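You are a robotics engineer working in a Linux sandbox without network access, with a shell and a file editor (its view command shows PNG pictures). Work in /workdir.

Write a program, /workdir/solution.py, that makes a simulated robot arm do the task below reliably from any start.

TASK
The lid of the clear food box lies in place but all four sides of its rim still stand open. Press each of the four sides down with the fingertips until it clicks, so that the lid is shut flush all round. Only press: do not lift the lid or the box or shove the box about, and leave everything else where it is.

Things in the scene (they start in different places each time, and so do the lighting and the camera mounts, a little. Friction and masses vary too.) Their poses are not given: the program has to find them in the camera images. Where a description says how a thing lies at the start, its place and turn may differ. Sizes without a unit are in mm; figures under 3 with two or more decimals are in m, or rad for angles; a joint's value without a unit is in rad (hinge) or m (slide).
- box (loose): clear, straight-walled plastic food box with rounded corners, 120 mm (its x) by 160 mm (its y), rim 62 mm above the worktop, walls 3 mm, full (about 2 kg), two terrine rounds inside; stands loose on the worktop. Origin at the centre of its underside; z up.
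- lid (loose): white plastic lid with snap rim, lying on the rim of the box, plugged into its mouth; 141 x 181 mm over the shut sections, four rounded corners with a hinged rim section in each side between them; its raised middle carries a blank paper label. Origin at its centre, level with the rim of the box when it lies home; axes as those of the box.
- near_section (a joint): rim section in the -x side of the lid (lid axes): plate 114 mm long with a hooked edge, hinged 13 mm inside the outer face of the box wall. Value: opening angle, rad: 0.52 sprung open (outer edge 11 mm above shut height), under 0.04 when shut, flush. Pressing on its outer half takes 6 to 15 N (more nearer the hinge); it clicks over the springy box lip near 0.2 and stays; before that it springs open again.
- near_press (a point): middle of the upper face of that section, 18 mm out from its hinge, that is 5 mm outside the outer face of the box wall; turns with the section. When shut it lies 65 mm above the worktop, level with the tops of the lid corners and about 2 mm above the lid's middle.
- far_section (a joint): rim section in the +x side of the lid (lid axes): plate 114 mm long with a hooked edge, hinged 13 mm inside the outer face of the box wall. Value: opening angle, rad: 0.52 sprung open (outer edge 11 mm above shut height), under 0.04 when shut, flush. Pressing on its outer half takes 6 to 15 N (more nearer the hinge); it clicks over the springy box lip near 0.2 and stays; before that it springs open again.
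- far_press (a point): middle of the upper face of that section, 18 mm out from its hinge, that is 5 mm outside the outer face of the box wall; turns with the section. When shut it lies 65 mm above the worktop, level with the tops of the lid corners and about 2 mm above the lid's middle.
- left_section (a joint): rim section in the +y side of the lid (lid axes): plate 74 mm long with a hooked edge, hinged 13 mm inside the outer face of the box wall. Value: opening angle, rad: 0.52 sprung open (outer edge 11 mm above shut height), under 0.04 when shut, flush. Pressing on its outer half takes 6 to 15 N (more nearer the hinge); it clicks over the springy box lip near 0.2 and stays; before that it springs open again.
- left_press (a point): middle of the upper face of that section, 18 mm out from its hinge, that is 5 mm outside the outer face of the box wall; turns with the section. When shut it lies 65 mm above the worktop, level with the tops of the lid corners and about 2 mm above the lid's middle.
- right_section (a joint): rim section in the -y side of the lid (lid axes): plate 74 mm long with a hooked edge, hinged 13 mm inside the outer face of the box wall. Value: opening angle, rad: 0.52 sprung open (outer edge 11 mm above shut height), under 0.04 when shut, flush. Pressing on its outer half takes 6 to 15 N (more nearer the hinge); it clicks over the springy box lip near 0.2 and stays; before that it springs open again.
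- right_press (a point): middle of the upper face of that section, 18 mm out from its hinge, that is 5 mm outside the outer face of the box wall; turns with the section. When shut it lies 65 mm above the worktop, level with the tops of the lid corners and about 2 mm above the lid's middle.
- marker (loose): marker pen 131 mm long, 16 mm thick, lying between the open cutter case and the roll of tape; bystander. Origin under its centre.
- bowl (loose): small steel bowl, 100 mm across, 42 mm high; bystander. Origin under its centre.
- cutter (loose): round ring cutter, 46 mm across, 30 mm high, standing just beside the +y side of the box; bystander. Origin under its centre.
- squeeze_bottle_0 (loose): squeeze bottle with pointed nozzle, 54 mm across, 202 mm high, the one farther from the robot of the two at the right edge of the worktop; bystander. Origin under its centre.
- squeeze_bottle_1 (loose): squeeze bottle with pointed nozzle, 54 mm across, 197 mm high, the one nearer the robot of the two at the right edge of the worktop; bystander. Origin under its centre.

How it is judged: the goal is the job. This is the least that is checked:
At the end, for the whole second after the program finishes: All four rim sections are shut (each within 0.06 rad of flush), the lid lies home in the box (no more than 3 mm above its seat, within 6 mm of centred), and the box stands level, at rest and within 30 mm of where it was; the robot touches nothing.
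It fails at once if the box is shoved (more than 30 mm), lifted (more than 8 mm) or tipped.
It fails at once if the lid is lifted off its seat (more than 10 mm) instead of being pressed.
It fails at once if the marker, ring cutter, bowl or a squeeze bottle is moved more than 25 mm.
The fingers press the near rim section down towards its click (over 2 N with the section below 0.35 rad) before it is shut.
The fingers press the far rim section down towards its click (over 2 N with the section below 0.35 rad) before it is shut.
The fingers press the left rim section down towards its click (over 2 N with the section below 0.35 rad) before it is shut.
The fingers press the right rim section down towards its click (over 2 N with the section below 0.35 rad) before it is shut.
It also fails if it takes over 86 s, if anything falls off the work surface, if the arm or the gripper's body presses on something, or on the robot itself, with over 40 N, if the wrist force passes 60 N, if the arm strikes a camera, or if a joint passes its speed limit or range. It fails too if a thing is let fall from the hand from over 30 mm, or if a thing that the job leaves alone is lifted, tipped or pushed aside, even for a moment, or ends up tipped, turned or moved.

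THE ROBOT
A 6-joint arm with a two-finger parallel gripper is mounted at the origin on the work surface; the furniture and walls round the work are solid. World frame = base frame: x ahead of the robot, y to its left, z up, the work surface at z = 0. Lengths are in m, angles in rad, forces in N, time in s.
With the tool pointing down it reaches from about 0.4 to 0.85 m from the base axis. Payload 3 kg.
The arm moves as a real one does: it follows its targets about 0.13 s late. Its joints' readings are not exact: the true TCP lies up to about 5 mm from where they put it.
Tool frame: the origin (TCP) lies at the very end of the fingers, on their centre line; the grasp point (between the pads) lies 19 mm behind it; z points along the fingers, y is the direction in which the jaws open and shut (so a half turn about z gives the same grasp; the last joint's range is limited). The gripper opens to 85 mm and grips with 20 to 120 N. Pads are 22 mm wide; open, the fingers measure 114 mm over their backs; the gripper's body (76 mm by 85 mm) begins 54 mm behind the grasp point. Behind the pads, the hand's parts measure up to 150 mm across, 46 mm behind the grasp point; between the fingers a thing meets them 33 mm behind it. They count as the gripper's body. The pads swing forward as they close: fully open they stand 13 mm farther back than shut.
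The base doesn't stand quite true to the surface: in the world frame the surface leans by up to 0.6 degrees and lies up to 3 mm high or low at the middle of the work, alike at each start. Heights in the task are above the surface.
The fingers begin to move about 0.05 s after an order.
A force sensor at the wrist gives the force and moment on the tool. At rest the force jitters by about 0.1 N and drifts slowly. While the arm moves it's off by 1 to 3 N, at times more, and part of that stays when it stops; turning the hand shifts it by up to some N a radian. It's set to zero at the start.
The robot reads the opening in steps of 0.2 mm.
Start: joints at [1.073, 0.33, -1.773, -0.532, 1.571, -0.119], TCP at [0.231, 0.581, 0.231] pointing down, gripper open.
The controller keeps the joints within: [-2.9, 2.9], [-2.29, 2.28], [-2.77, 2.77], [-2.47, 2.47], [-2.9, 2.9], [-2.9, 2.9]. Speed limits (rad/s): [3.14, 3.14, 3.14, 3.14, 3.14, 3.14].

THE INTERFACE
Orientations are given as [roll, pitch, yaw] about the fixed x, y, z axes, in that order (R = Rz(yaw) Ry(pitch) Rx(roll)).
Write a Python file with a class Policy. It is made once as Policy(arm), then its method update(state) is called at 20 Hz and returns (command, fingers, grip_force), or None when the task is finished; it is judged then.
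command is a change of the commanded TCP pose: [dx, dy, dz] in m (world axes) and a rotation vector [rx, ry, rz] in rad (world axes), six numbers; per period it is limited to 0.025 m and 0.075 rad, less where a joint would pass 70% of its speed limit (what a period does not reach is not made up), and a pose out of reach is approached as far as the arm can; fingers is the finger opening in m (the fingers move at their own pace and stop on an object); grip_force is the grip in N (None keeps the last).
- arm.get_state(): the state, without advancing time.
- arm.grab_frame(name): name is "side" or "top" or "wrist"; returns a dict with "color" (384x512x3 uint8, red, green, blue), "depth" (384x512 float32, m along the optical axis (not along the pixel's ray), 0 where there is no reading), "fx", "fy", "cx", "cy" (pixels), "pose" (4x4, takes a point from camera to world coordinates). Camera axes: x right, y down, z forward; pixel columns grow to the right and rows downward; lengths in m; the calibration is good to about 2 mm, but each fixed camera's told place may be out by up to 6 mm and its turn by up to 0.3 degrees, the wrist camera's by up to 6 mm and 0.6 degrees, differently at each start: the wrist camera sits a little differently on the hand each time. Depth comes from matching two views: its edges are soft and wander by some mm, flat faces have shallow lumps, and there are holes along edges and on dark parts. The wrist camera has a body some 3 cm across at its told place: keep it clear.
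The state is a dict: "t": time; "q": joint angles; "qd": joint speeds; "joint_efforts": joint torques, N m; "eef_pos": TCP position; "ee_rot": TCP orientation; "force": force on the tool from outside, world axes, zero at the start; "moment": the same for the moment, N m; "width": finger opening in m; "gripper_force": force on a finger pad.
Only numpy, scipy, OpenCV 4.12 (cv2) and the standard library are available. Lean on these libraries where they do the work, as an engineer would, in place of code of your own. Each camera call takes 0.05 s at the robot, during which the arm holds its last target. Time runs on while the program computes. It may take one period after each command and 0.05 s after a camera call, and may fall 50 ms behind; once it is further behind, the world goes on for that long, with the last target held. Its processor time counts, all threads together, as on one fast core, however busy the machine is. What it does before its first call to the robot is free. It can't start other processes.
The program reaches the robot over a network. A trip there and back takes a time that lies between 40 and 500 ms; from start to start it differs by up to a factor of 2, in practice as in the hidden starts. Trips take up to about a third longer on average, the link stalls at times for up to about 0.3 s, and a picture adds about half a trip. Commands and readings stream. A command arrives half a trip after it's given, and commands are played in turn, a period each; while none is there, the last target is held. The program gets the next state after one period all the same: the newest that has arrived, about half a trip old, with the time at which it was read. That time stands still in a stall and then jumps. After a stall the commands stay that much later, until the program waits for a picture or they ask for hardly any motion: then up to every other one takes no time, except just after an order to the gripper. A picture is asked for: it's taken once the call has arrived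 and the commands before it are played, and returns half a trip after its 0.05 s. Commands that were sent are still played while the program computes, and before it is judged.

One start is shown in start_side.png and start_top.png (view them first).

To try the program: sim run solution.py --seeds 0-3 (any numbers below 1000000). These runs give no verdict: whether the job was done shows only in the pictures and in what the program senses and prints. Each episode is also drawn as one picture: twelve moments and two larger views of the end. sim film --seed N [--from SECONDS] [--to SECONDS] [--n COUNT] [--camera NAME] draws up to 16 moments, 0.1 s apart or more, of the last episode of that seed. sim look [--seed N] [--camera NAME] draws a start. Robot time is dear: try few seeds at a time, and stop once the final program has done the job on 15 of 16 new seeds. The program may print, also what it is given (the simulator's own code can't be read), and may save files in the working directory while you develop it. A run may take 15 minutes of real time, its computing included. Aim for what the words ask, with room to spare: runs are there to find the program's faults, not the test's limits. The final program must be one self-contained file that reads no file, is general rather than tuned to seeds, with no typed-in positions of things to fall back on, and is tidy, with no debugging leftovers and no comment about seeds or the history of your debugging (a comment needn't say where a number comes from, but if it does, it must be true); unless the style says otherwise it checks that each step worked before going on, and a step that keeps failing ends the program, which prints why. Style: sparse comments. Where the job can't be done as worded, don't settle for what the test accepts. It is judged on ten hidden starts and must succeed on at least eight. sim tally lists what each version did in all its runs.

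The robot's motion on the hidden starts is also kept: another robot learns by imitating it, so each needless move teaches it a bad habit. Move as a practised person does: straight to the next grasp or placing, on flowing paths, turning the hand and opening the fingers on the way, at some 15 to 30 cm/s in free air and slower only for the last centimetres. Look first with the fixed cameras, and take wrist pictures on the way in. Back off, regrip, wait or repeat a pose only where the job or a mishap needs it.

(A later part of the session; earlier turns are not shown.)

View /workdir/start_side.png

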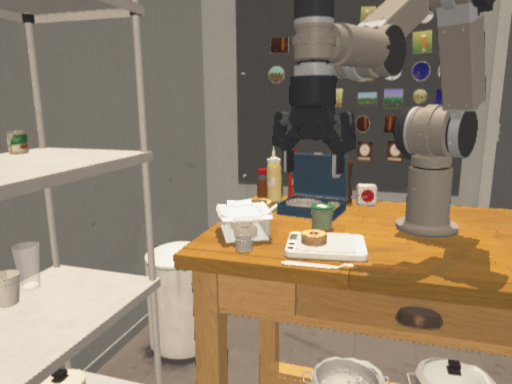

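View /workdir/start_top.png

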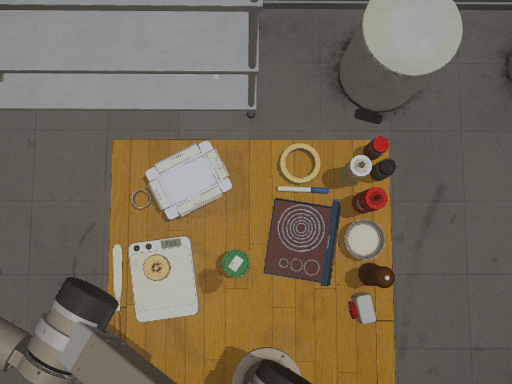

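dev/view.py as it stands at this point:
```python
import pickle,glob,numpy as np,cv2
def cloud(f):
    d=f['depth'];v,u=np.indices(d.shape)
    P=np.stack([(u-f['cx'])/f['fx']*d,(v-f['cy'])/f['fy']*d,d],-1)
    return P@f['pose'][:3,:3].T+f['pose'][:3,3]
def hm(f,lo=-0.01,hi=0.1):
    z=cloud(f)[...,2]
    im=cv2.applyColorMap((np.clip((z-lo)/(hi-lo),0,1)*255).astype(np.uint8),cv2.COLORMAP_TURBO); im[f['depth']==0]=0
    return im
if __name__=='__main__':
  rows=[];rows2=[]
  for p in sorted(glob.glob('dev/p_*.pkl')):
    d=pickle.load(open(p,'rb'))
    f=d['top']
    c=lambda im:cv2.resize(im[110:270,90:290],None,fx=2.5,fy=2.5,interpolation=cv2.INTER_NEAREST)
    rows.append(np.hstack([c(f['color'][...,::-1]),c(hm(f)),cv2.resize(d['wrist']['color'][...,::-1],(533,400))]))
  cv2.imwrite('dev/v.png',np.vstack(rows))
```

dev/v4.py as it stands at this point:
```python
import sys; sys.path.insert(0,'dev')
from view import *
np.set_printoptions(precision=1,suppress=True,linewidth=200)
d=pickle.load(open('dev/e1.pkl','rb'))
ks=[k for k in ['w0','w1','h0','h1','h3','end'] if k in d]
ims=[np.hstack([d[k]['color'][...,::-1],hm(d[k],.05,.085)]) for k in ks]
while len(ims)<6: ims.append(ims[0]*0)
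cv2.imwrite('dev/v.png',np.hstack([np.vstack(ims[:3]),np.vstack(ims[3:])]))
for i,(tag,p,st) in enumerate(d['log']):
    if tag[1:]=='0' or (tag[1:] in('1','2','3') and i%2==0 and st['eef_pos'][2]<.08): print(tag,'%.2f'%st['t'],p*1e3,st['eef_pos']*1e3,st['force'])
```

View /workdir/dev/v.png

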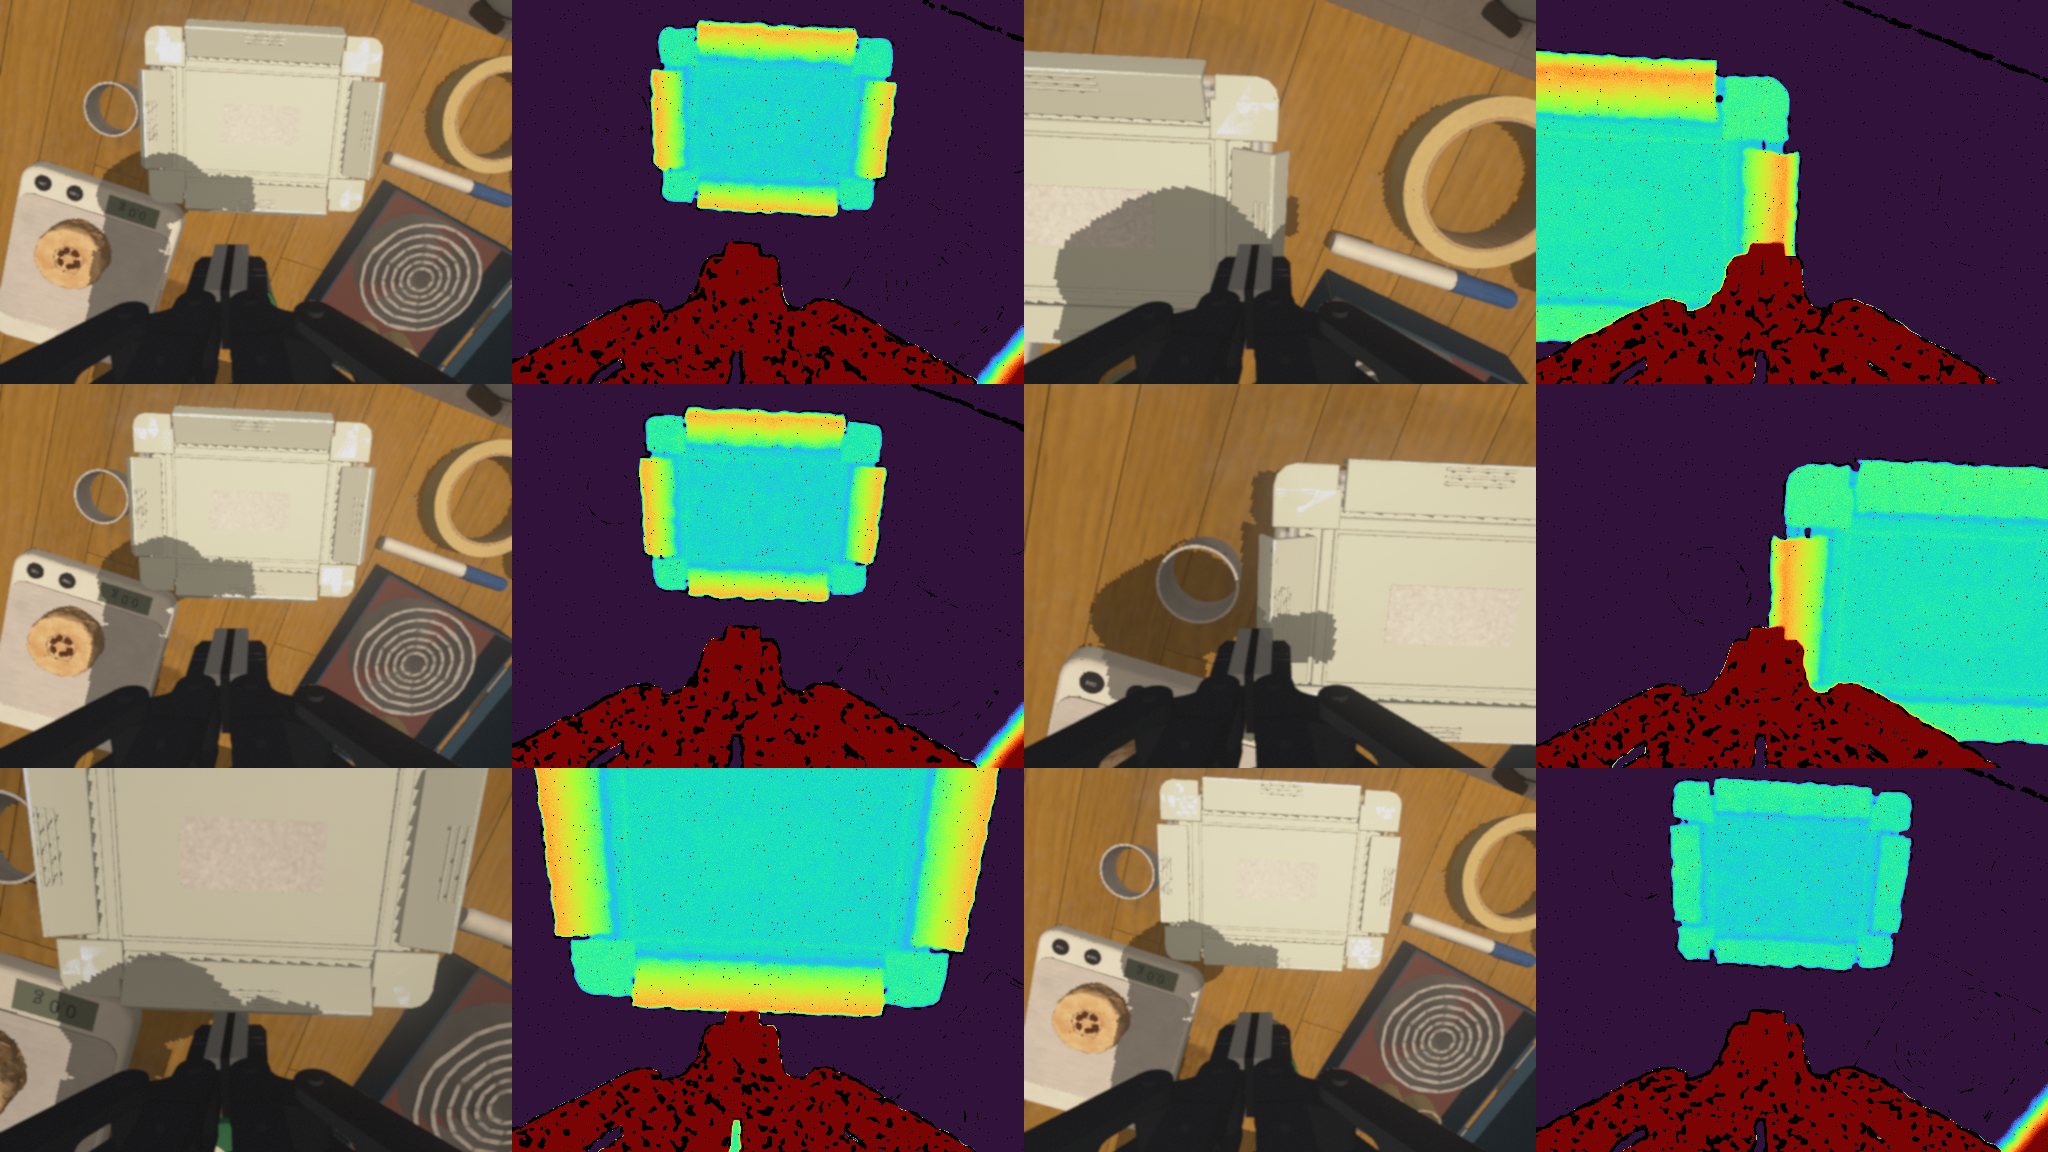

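```bash
cd /workdir; cat > dev/v5.py <<'E'
import sys; sys.path.insert(0,'dev')
from view import *
from scipy.spatial.transform import Rotation as Rot
np.set_printoptions(precision=2,suppress=True,linewidth=200)
d=pickle.load(open('dev/e1.pkl','rb'))
def T(st):
    M=np.eye(4);M[:3,:3]=Rot.from_euler('xyz',st['ee_rot']).as_matrix();M[:3,3]=st['eef_pos'];return M
for k in ['w0','w1','h0','h1','h2','h3','end']:
    X=np.linalg.inv(d[k]['pose'])@T(d[k]['st']);print(k,X[:3,3]*1e3,Rot.from_matrix(X[:3,:3]).as_euler('xyz',degrees=True),(d[k]['cmd'][0]-d[k]['st']['eef_pos'])*1e3)
p=pickle.load(open(sorted(glob.glob('dev/p_*'))[0],'rb'));X=np.linalg.inv(p['wrist']['pose'])@T(p['st']);print(X*1000)
def plot(x,y,xr,yr,W=900,H=300):
    im=np.full((H,W,3),255,np.uint8)
    for g in np.arange(np.ceil(xr[0]/10)*10,xr[1],10): u=int((g-xr[0])/(xr[1]-xr[0])*W);cv2.line(im,(u,0),(u,H),(200,200,200));cv2.putText(im,'%d'%g,(u,H-3),0,.35,(0,0,0))
    for g in np.arange(np.ceil(yr[0]/5)*5,yr[1],5): v=int(H-(g-yr[0])/(yr[1]-yr[0])*H);cv2.line(im,(0,v),(W,v),(200,200,200));cv2.putText(im,'%d'%g,(0,v),0,.35,(0,0,0))
    u=((x-xr[0])/(xr[1]-xr[0])*W).astype(int);v=(H-(y-yr[0])/(yr[1]-yr[0])*H).astype(int);k=(u>=0)&(u<W)&(v>=0)&(v<H);im[v[k],u[k]]=(150,0,0)
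    return im
rows=[]
for k in['w1','end']:
    P=cloud(d[k])[d[k]['depth']>0]*1e3-[461.85,119.24,0];P=Rot.from_euler('z',-.281).apply(P)
    a=P[abs(P[:,1])<45];b=P[abs(P[:,0])<28]
    rows.append(np.hstack([plot(a[:,0],a[:,2],(-100,100),(50,80)),plot(b[:,1],b[:,2],(-100,100),(50,80))]))
f=dict(d['w1']);f['pose']=np.linalg.inv(X);P=cloud(f)[f['depth']>0]*1e3;P=P[P[:,2]<20]
a=P[abs(P[:,1]+5)<15]
rows.append(np.hstack([plot(a[:,0],-a[:,2],(-20,40),(-10,50),600,600),plot(P[:,1],-P[:,2],(-30,30),(-10,50),600,600),cv2.resize(f['color'][225:325,180:280,::-1],(600,600),interpolation=cv2.INTER_NEAREST)]))
cv2.imwrite('dev/v.png',np.vstack(rows))
E
python3 dev/v5.py
```

View /workdir/dev/v.png

```text
w0 [ -0.63  28.99 159.09] [  0.16  16.42 -89.5 ] [ 2.56 -1.47  0.24]
w1 [ -6.15  29.41 157.56] [ -0.02  16.59 -90.01] [ 0.02 -0.2  -0.53]
h0 [ -6.23  29.57 157.75] [ -0.02  16.57 -90.01] [-0.28 -0.2  -0.73]
h1 [ -6.18  29.42 157.56] [ -0.03  16.59 -90.01] [-0.01 -0.29 -0.57]
h2 [ -6.18  29.41 157.54] [ -0.03  16.59 -90.01] [-0.03 -0.31 -0.59]
h3 [ -6.17  29.39 157.52] [ -0.03  16.6  -90.01] [-0.02 -0.37 -0.6 ]
end [ -6.14  29.39 157.45] [ -0.04  16.59 -90.04] [ 0.14 -0.32 -0.41]
[[  -0.23 1000.      0.35   -6.19]
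 [-958.38   -0.12 -285.51   29.42]
 [-285.51   -0.4   958.38  157.58]
 [   0.      0.      0.   1000.  ]]
```

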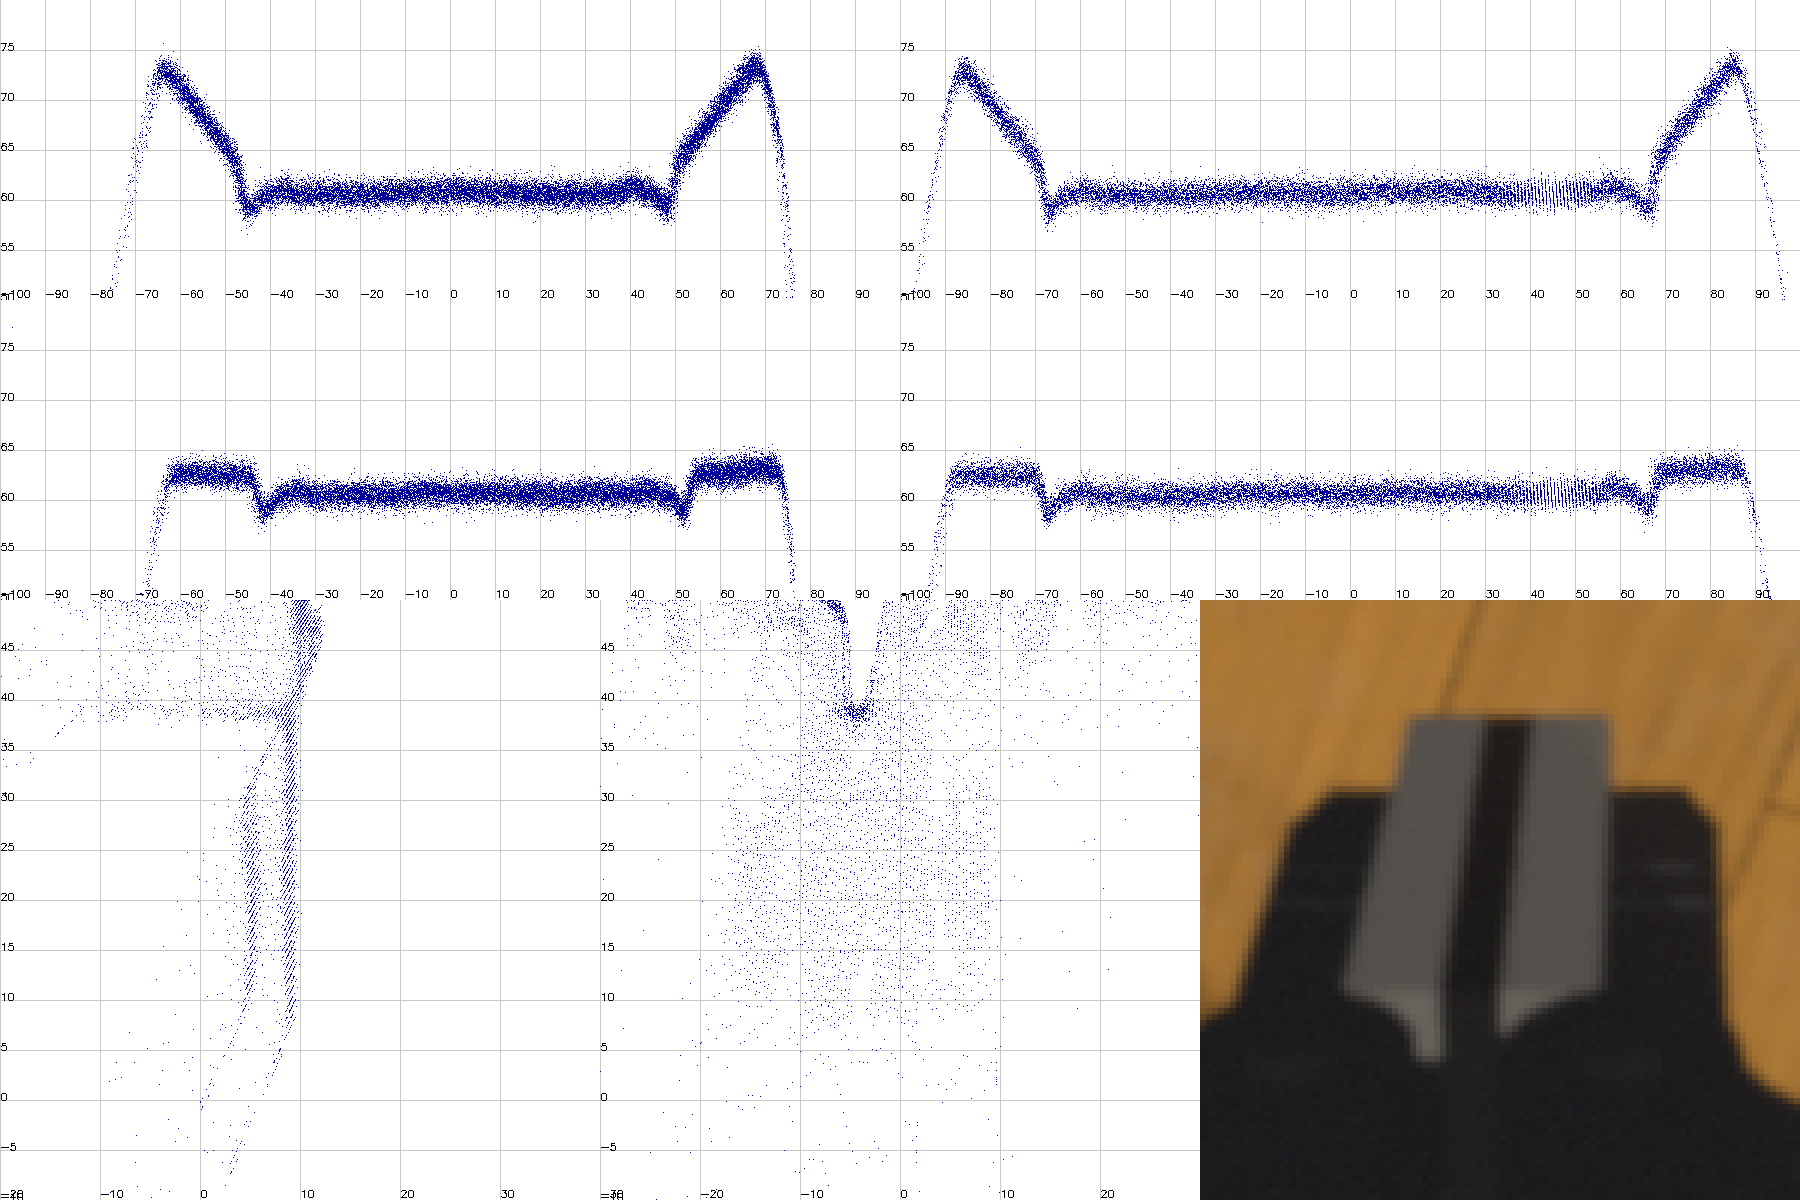

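```bash
cd /workdir; cat > solution.py <<'E'
"""Shut the four snap sections of a food-box lid by pressing them with the closed fingertips."""
from dataclasses import dataclass

import cv2
import numpy as np
from scipy.interpolate import CubicHermiteSpline
from scipy.spatial.transform import Rotation

DT = 0.05
UP = np.array([0.0, 0.0, 1.0])
GRIP_FORCE = 30.0

LID_SIZE = np.array([0.141, 0.181])
FLUSH_HEIGHT = 0.065
MIDDLE_BELOW_FLUSH = 0.0021
PLATE_WIDTH = 0.0235
OPEN_SLOPE = np.tan(0.52)
OPEN_EDGE_HEIGHT = 0.011
SHUT_TOLERANCE = 0.0012

# The hand as the wrist camera would see it from its told place.
TCP_IN_CAMERA = np.array([-0.0062, 0.0294, 0.1576])
TOOL_TO_CAMERA = Rotation.from_euler("xyz", [0.0, 16.59, -90.0], degrees=True).as_matrix()
PAD_EDGE_IN_TOOL = np.array([0.011, 0.0, -0.005])

VIEW_HEIGHT = 0.155
VIEW_BACK = 0.03
TRAVEL_SPEED = 0.2
HOP_HEIGHT = 0.036
HOP_TIME = 0.9
ENTRY_HEIGHT = 0.017
PRESS_RADIUS = 0.0195
PRESS_SPEED = 0.03
PRESS_DEPTH = 0.001
FORCE_LIMIT = 25.0
ARM_STIFFNESS = 1e4
MAX_ROUNDS = 3


class Failure(Exception):
    pass


@dataclass(frozen=True)
class Section:
    name: str
    outward: tuple
    hinge: float
    length: float

    def coordinates(self, xy):
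        """Distance out from the hinge and along it, for points in lid axes."""
        nx, ny = self.outward
        return xy @ (nx, ny) - self.hinge, xy @ (-ny, nx)


SECTIONS = (
    Section("left", (0, 1), 0.067, 0.074),
    Section("far", (1, 0), 0.047, 0.114),
    Section("right", (0, -1), 0.067, 0.074),
    Section("near", (-1, 0), 0.047, 0.114),
)


@dataclass
class Lid:
    centre: np.ndarray  # at the height of the shut sections
    yaw: float
    slope: tuple = (0.0, 0.0)
    open_sections: tuple = SECTIONS

    @property
    def turn(self):
        return Rotation.from_euler("z", self.yaw)

    def to_world(self, x, y, height):
        offset = self.turn.apply([x, y, height])
        return self.centre + offset + UP * (offset[:2] @ self.slope)

    def to_local(self, points):
        offset = points - self.centre
        offset[..., 2] -= offset[..., :2] @ self.slope
        return offset @ self.turn.as_matrix()


def pixel_rays(frame, u, v):
    return np.stack([(u - frame["cx"]) / frame["fx"], (v - frame["cy"]) / frame["fy"], np.ones_like(u)], -1)


def camera_points(frame):
    v, u = np.indices(frame["depth"].shape, dtype=np.float32)
    return pixel_rays(frame, u, v) * frame["depth"][..., None]


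def to_world(frame, points):
    return points @ frame["pose"][:3, :3].T + frame["pose"][:3, 3]


def wrist_camera_error(frame, points):
    """How far the closed fingertips appear from where they are, in camera axes."""
    tool = (points - TCP_IN_CAMERA) @ TOOL_TO_CAMERA
    x, y, z = np.moveaxis(tool, -1, 0)
    fingers = (frame["depth"] > 0) & (abs(x - 0.011) < 0.014) & (abs(y) < 0.024) & (z > -0.028) & (z < -0.014)
    if fingers.sum() < 150:
        raise Failure("the fingertips are not to be seen in the wrist picture")
    face = fingers & (x > np.percentile(x[fingers], 85) - 0.002)
    face_x = np.median(x[face])
    face_y = np.percentile(y[face], [5, 95]).mean()

    # Depth is soft at the end of the pads, so their edge is taken from the colours.
    u, v, _ = TOOL_TO_CAMERA @ [face_x, face_y, PAD_EDGE_IN_TOOL[2]] + TCP_IN_CAMERA
    u = round(frame["cx"] + frame["fx"] * u / _)
    columns = slice(u - 11, u + 12)
    near = (frame["depth"] > 0) & (frame["depth"] < TCP_IN_CAMERA[2] + 0.02)
    rough = int(np.argmax(near[:, columns].mean(1) > 0.3))
    rows = np.arange(rough - 9, rough + 6)
    strip = frame["color"][:, columns].astype(float)
    contrast = np.linalg.norm(strip[rows + 1] - strip[rows - 1], axis=2).mean(1)
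    best = int(np.clip(contrast.argmax(), 1, len(rows) - 2))
    v = np.average(rows[best - 1:best + 2], weights=contrast[best - 1:best + 2] ** 2 + 1e-6)

    origin = -TCP_IN_CAMERA @ TOOL_TO_CAMERA
    ray = pixel_rays(frame, float(u), v) @ TOOL_TO_CAMERA
    edge_z = origin[2] + ray[2] * (face_x - origin[0]) / ray[0]
    error = np.array([face_x, face_y, edge_z]) - PAD_EDGE_IN_TOOL
    if abs(error).max() > 0.011:
        raise Failure("the fingertips are not where they should be in the wrist picture")
    return TOOL_TO_CAMERA @ error


def find_outline(points, mask, heading):
    """The blob in mask that has the lid's size, with its x axis chosen nearest to heading."""
    kernel = np.ones((5, 5), np.uint8)
    mask = cv2.morphologyEx(mask.astype(np.uint8), cv2.MORPH_CLOSE, kernel[:3, :3]) & 1
    mask = cv2.morphologyEx(mask, cv2.MORPH_OPEN, kernel)
    return mask
E
python3 - <<'E'
s=open('/workdir/solution.py').read()
s=s[:s.index('def find_outline')]
s=s.replace('''    u, v, _ = TOOL_TO_CAMERA @ [face_x, face_y, PAD_EDGE_IN_TOOL[2]] + TCP_IN_CAMERA
    u = round(frame["cx"] + frame["fx"] * u / _)
''','''    guess = TOOL_TO_CAMERA @ [face_x, face_y, PAD_EDGE_IN_TOOL[2]] + TCP_IN_CAMERA
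    u = round(frame["cx"] + frame["fx"] * guess[0] / guess[2])
''')
s+='''def find_outline(points, mask, heading):
    """The blob in mask that has the lid's size, with its x axis chosen nearest to heading."""
    blobs = cv2.morphologyEx(mask.astype(np.uint8), cv2.MORPH_CLOSE, np.ones((3, 3), np.uint8))
    blobs = cv2.morphologyEx(blobs, cv2.MORPH_OPEN, np.ones((5, 5), np.uint8))
    count, labels, stats, _ = cv2.connectedComponentsWithStats(blobs)
    lid, least_misfit = None, 0.025
    for label in range(1, count):
        if stats[label, cv2.CC_STAT_AREA] < 1500:
            continue
        blob = points[(labels == label) & mask]
        centre, size, degrees = cv2.minAreaRect(blob[:, :2].astype(np.float32))
        misfit = abs(np.sort(size) - LID_SIZE).max()
        if misfit < least_misfit:
            yaw = np.radians(degrees + (90 if size[0] > size[1] else 0))
            yaw = heading + (yaw - heading + np.pi / 2) % np.pi - np.pi / 2
            lid, least_misfit = Lid(np.array([*centre, np.median(blob[:, 2])]), yaw), misfit
    if lid is None:
        raise Failure("nothing of the lid's size and height is to be seen")
    return lid


def locate_lid(frame):
    """Rough pose of the lid from the top camera."""
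    points = to_world(frame, camera_points(frame))
    pale = cv2.cvtColor(frame["color"], cv2.COLOR_RGB2HSV)[..., 1] < 110
    level = (frame["depth"] > 0) & (abs(points[..., 2] - FLUSH_HEIGHT - 0.005) < 0.025)
    return find_outline(points, pale & level, 0.0)


def measure_lid(frame, rough):
    """Pose of the lid as the fingertips will meet it, and which sections are open, from the wrist camera."""
    points = camera_points(frame)
    points = to_world(frame, (points - wrist_camera_error(frame, points))[::2, ::2])
    local = rough.to_local(points)
    around = (frame["depth"][::2, ::2] > 0) & (abs(local) < [*(LID_SIZE / 2 + 0.03), 0.035]).all(-1)
    core = around & (abs(local[..., :2]) < 0.025).all(-1)
    if core.sum() < 200:
        raise Failure("the lid is not under the wrist camera")
    height = local[..., 2] - np.median(local[core, 2])
    lid = find_outline(points, around & (height > -0.002) & (height < 0.018), rough.yaw)
    points = points[around]

    middle = points[(abs(lid.to_local(points)[:, :2]) < (0.036, 0.056)).all(1)]
    basis = np.c_[middle[:, :2] - lid.centre[:2], np.ones(len(middle))]
    plane = np.linalg.lstsq(basis, middle[:, 2], rcond=None)[0]
    lid.slope, lid.centre[2] = plane[:2], plane[2] + MIDDLE_BELOW_FLUSH

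    for _ in range(2):
        local = lid.to_local(points)
        lid.open_sections, rows, gaps = [], [], []
        for section in SECTIONS:
            out, along = section.coordinates(local[:, :2])
            plate = (abs(out - 0.012) < 0.004) & (abs(along) < section.length / 2 - 0.008)
            if plate.sum() < 30:
                raise Failure(f"the {section.name} section is not to be seen")
            rise = np.median(local[plate, 2])
            if rise > SHUT_TOLERANCE:
                lid.open_sections.append(section)
            if rise > 0.004:
                rows.append(np.c_[np.tile(section.outward, (plate.sum(), 1)), -along[plate]])
                gaps.append(out[plate] - local[plate, 2] / OPEN_SLOPE)
        if not rows:
            break
        # The slopes of the open plates place the lid better than its soft outline does.
        dx, dy, dyaw = np.linalg.lstsq(np.vstack(rows), np.hstack(gaps), rcond=None)[0]
        lid.centre = lid.to_world(dx, dy, 0.0)
        lid.yaw += dyaw
    return lid


def sample_path(times, points, velocities):
    steps = int(np.ceil(times[-1] / DT - 1e-6))
    return CubicHermiteSpline(times, points, velocities)(np.linspace(0.0, times[-1], steps + 1)[1:])


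class Feel:
    """Height and upward force during one press: a hump, a dip at the click, then the hard stop."""

    def __init__(self, flush):
        self.flush = flush
        self.t, self.z, self.force = [], [], []
        self.descending = False

    def add(self, state):
        z = state["eef_pos"][2]
        self.descending |= z > self.flush + ENTRY_HEIGHT + 0.005
        if self.descending and z < self.flush + ENTRY_HEIGHT + 0.005 and state["t"] not in self.t[-1:]:
            self.t.append(state["t"])
            self.z.append(z)
            self.force.append(state["force"][2])

    def load(self):
        return self.force[-1] - np.median(self.force[:3]) if self.force else 0.0

    def bottomed(self):
        deep = np.flatnonzero(np.array(self.z) < self.flush + 0.004)
        if not len(deep):
            return False
        force = np.array(self.force)
        dip = deep[force[deep].argmin()]
        return force[:dip + 1].max() - force[dip] > 3.0 and force[-1] - force[dip] > 2.5

    def settled(self):
        return len(self.t) > 3 and np.interp(self.t[-1] - 0.15, self.t, self.z) - self.z[-1] < 0.0003


class Policy:
    def __init__(self, arm):
        self.arm = arm
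        self.state = arm.get_state()
        self.position = np.array(self.state["eef_pos"], float)
        self.rotation = Rotation.from_euler("xyz", self.state["ee_rot"])
        self.commands = self.run()

    def update(self, state):
        self.state = state
        command = next(self.commands, None)
        return None if command is None else (command, 0.0, GRIP_FORCE)

    def run(self):
        try:
            yield from self.shut_lid()
            print("All four sections are shut.")
        except Failure as reason:
            print(f"Stopped: {reason}.")

    def shut_lid(self):
        lid = self.look("top", locate_lid)
        lid = yield from self.inspect(lid)
        for _ in range(MAX_ROUNDS):
            for section in lid.open_sections:
                if not (yield from self.press(lid, section)):
                    break
            lid = yield from self.inspect(lid)
            if not lid.open_sections:
                return
        names = ", ".join(section.name for section in lid.open_sections)
        raise Failure(f"still open after {MAX_ROUNDS} rounds of pressing: {names}")

    def look(self, camera, interpret, *known):
        for tries_left in (2, 1, 0):
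            try:
                return interpret(self.arm.grab_frame(camera), *known)
            except Failure as reason:
                if not tries_left:
                    raise Failure(f"{reason} ({camera} camera)") from None

    def step(self, position, rotation=None):
        rotation = self.rotation if rotation is None else rotation
        command = np.r_[position - self.position, (rotation * self.rotation.inv()).as_rotvec()]
        self.position, self.rotation = position, rotation
        return command

    def inspect(self, lid):
        """Move to where the wrist camera sees the whole lid and measure it."""
        side = np.clip(lid.to_local(self.position)[1], -0.03, 0.03)
        goal = lid.to_world(-VIEW_BACK, side, VIEW_HEIGHT)
        start, facing = self.position, self.rotation
        turn = (Rotation.from_euler("xyz", [np.pi, 0.0, lid.yaw]) * facing.inv()).as_rotvec()
        duration = max(np.linalg.norm(goal - start) / TRAVEL_SPEED, np.linalg.norm(turn) / 0.8, 0.9)
        for share in sample_path([0.0, duration], [0.0, 1.0], [0.0, 0.0]):
            # Coming up from the lid, the hand rises before it moves sideways.
            level_share = share ** 1.5 if goal[2] - start[2] > 0.1 else share
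            position = start + (goal - start) * [level_share, level_share, share]
            yield self.step(position, Rotation.from_rotvec(turn * share) * facing)
        return self.look("wrist", measure_lid, lid)

    def press(self, lid, section):
        """Press one section flush; True if its click and then its stop were felt."""
        def point(height):
            # The fingertips follow the arc of the plate's edge, so as not to drag the box.
            swing = np.sqrt(PLATE_WIDTH ** 2 - np.clip(height, 0.0, OPEN_EDGE_HEIGHT) ** 2) - PLATE_WIDTH
            return lid.to_world(*np.multiply(section.outward, section.hinge + PRESS_RADIUS + swing), height)

        flush = point(0.0)[2]
        feel = Feel(flush)
        for position in self.approach(point(ENTRY_HEIGHT), flush):
            feel.add(self.state)
            yield self.step(position)

        braking = 0.005
        cruise_time = (ENTRY_HEIGHT + PRESS_DEPTH - braking) / PRESS_SPEED
        stroke = list(sample_path([0.0, cruise_time, cruise_time + 2 * braking / PRESS_SPEED],
                                  [ENTRY_HEIGHT, braking - PRESS_DEPTH, -PRESS_DEPTH],
                                  [-PRESS_SPEED, -PRESS_SPEED, 0.0]))
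        height = ENTRY_HEIGHT
        for _ in range(round(5.0 / DT)):
            feel.add(self.state)
            if feel.bottomed():
                lid.centre[2] += 0.7 * (feel.z[-1] - flush)
                return True
            if feel.load() > FORCE_LIMIT or height < -0.008:
                break
            if stroke:
                height = stroke.pop(0)
            elif feel.settled():
                # Readings come late: staying close to the last known height bounds the force.
                lowest = feel.z[-1] - flush - 0.0018 - max(feel.load(), 0.0) / ARM_STIFFNESS
                height = np.clip(lowest, height - 0.0004, height)
            yield self.step(point(height))
        print(f"The {section.name} section was not felt to click shut (load {feel.load():.0f} N).")
        return False

    def approach(self, entry, flush):
        """A path that ends going straight down through entry, hopping over the rim if it starts low."""
        start, rest, down = self.position, np.zeros(3), -UP * PRESS_SPEED
        if start[2] > flush + HOP_HEIGHT:
            duration = max(np.linalg.norm(entry - start) / (0.8 * TRAVEL_SPEED), HOP_TIME)
            return sample_path([0.0, duration], [start, entry], [rest, down])
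        times = np.array([0.0, 0.1, 0.45, 1.0]) * HOP_TIME
        path = sample_path(times[[0, 1, 3]], [start, start, entry], [rest, rest, rest])
        path[:, 2] = sample_path(times[[0, 2, 3]], [start[2], flush + HOP_HEIGHT, entry[2]], [0.0, 0.0, down[2]])
        return path
'''
open('/workdir/solution.py','w').write(s)
E
cat > dev/t1.py <<'E'
import sys,time; sys.path.insert(0,'.')
import solution as S,pickle,glob,numpy as np
np.set_printoptions(precision=2,suppress=True,linewidth=200)
for p in sorted(glob.glob('dev/p_*')): print(S.locate_lid(pickle.load(open(p,'rb'))['top']).centre*1e3)
d=pickle.load(open('dev/e1.pkl','rb'));r=S.locate_lid(d['top'])
for k in['w0','w1','end']:
    t=time.process_time();l=S.measure_lid(d[k],r);t=time.process_time()-t
    print(k,l.centre*1e3,np.degrees(l.yaw),l.slope*1e3,[s.name for s in l.open_sections],S.wrist_camera_error(d[k],S.camera_points(d[k]))@S.TOOL_TO_CAMERA*1e3,t)
E
python3 dev/t1.py
cat > dev/wrap.py <<'E'


import pickle as _pk, time as _tm
_P=Policy
class _Arm:
    def __init__(s,a,d): s.a=a;s.d=d
    def get_state(s): return s.a.get_state()
    def grab_frame(s,n):
        f=s.a.grab_frame(n); s.d['frames'].append((n,f)); return f
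class Policy(_P):
    def __init__(s,arm):
        s.d={'frames':[],'log':[],'press':[]}; s.tag=''
        super().__init__(_Arm(arm,s.d)); s.fn=None
    def update(s,st):
        r=super().update(st); s.d['log'].append((s.tag,s.position.copy(),st))
        if r is None: _pk.dump(s.d,open('/workdir/dev/r_%d.pkl'%(_tm.time()*1000),'wb'))
        return r
    def look(s,cam,*a):
        l=super().look(cam,*a); f=s.d['frames'][-1][1]
        e=(wrist_camera_error(f,camera_points(f))@TOOL_TO_CAMERA*1e3).round(1) if cam=='wrist' else ''
        print(cam,'t%.1f'%s.state['t'],(l.centre*1e3).round(1),'yaw %.1f'%np.degrees(l.yaw),(np.array(l.slope)*1e3).round(1),[x.name for x in l.open_sections],e)
        if cam=='wrist': s.z0=l.centre[2]
        return l
    def press(s,lid,sec):
        s.tag=sec.name; i=len(s.d['log']); z=lid.centre[2]
        fl=lid.to_world(*np.multiply(sec.outward,sec.hinge+PRESS_RADIUS),0)
        ok=yield from super().press(lid,sec)
        s.d['press'].append((sec.name,i,len(s.d['log']),fl,z-s.z0))
        print(' ',sec.name,ok,'ticks',len(s.d['log'])-i,'stop-vision %.1f'%((s.state['eef_pos'][2]-fl[2]+z-s.z0)*1e3),'stop-pred %.1f'%((s.state['eef_pos'][2]-fl[2])*1e3),'cmd-stop %.1f'%((s.position[2]-s.state['eef_pos'][2])*1e3))
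        s.tag=''
        return ok
E

```

```text
[512.1  190.85  60.96]
[468.98 122.35  64.5 ]
[579.03 185.45  65.38]
[532.93  99.62  69.59]
w0 [467.17 116.34  62.59] 16.142234271877776 [1.07 3.58] ['left', 'far', 'right', 'near'] [-2.08 -3.89 -0.15] 0.06443926700000002
w1 [467.17 116.25  62.73] 16.36282311353817 [-0.24  2.52] ['left', 'far', 'right', 'near'] [-2.14 -4.02 -0.02] 0.06234106900000036
end [469.84 117.35  62.55] 15.722607612609862 [0.32 3.39] [] [-2.1  -3.86 -0.11] 0.056727239999999846
```

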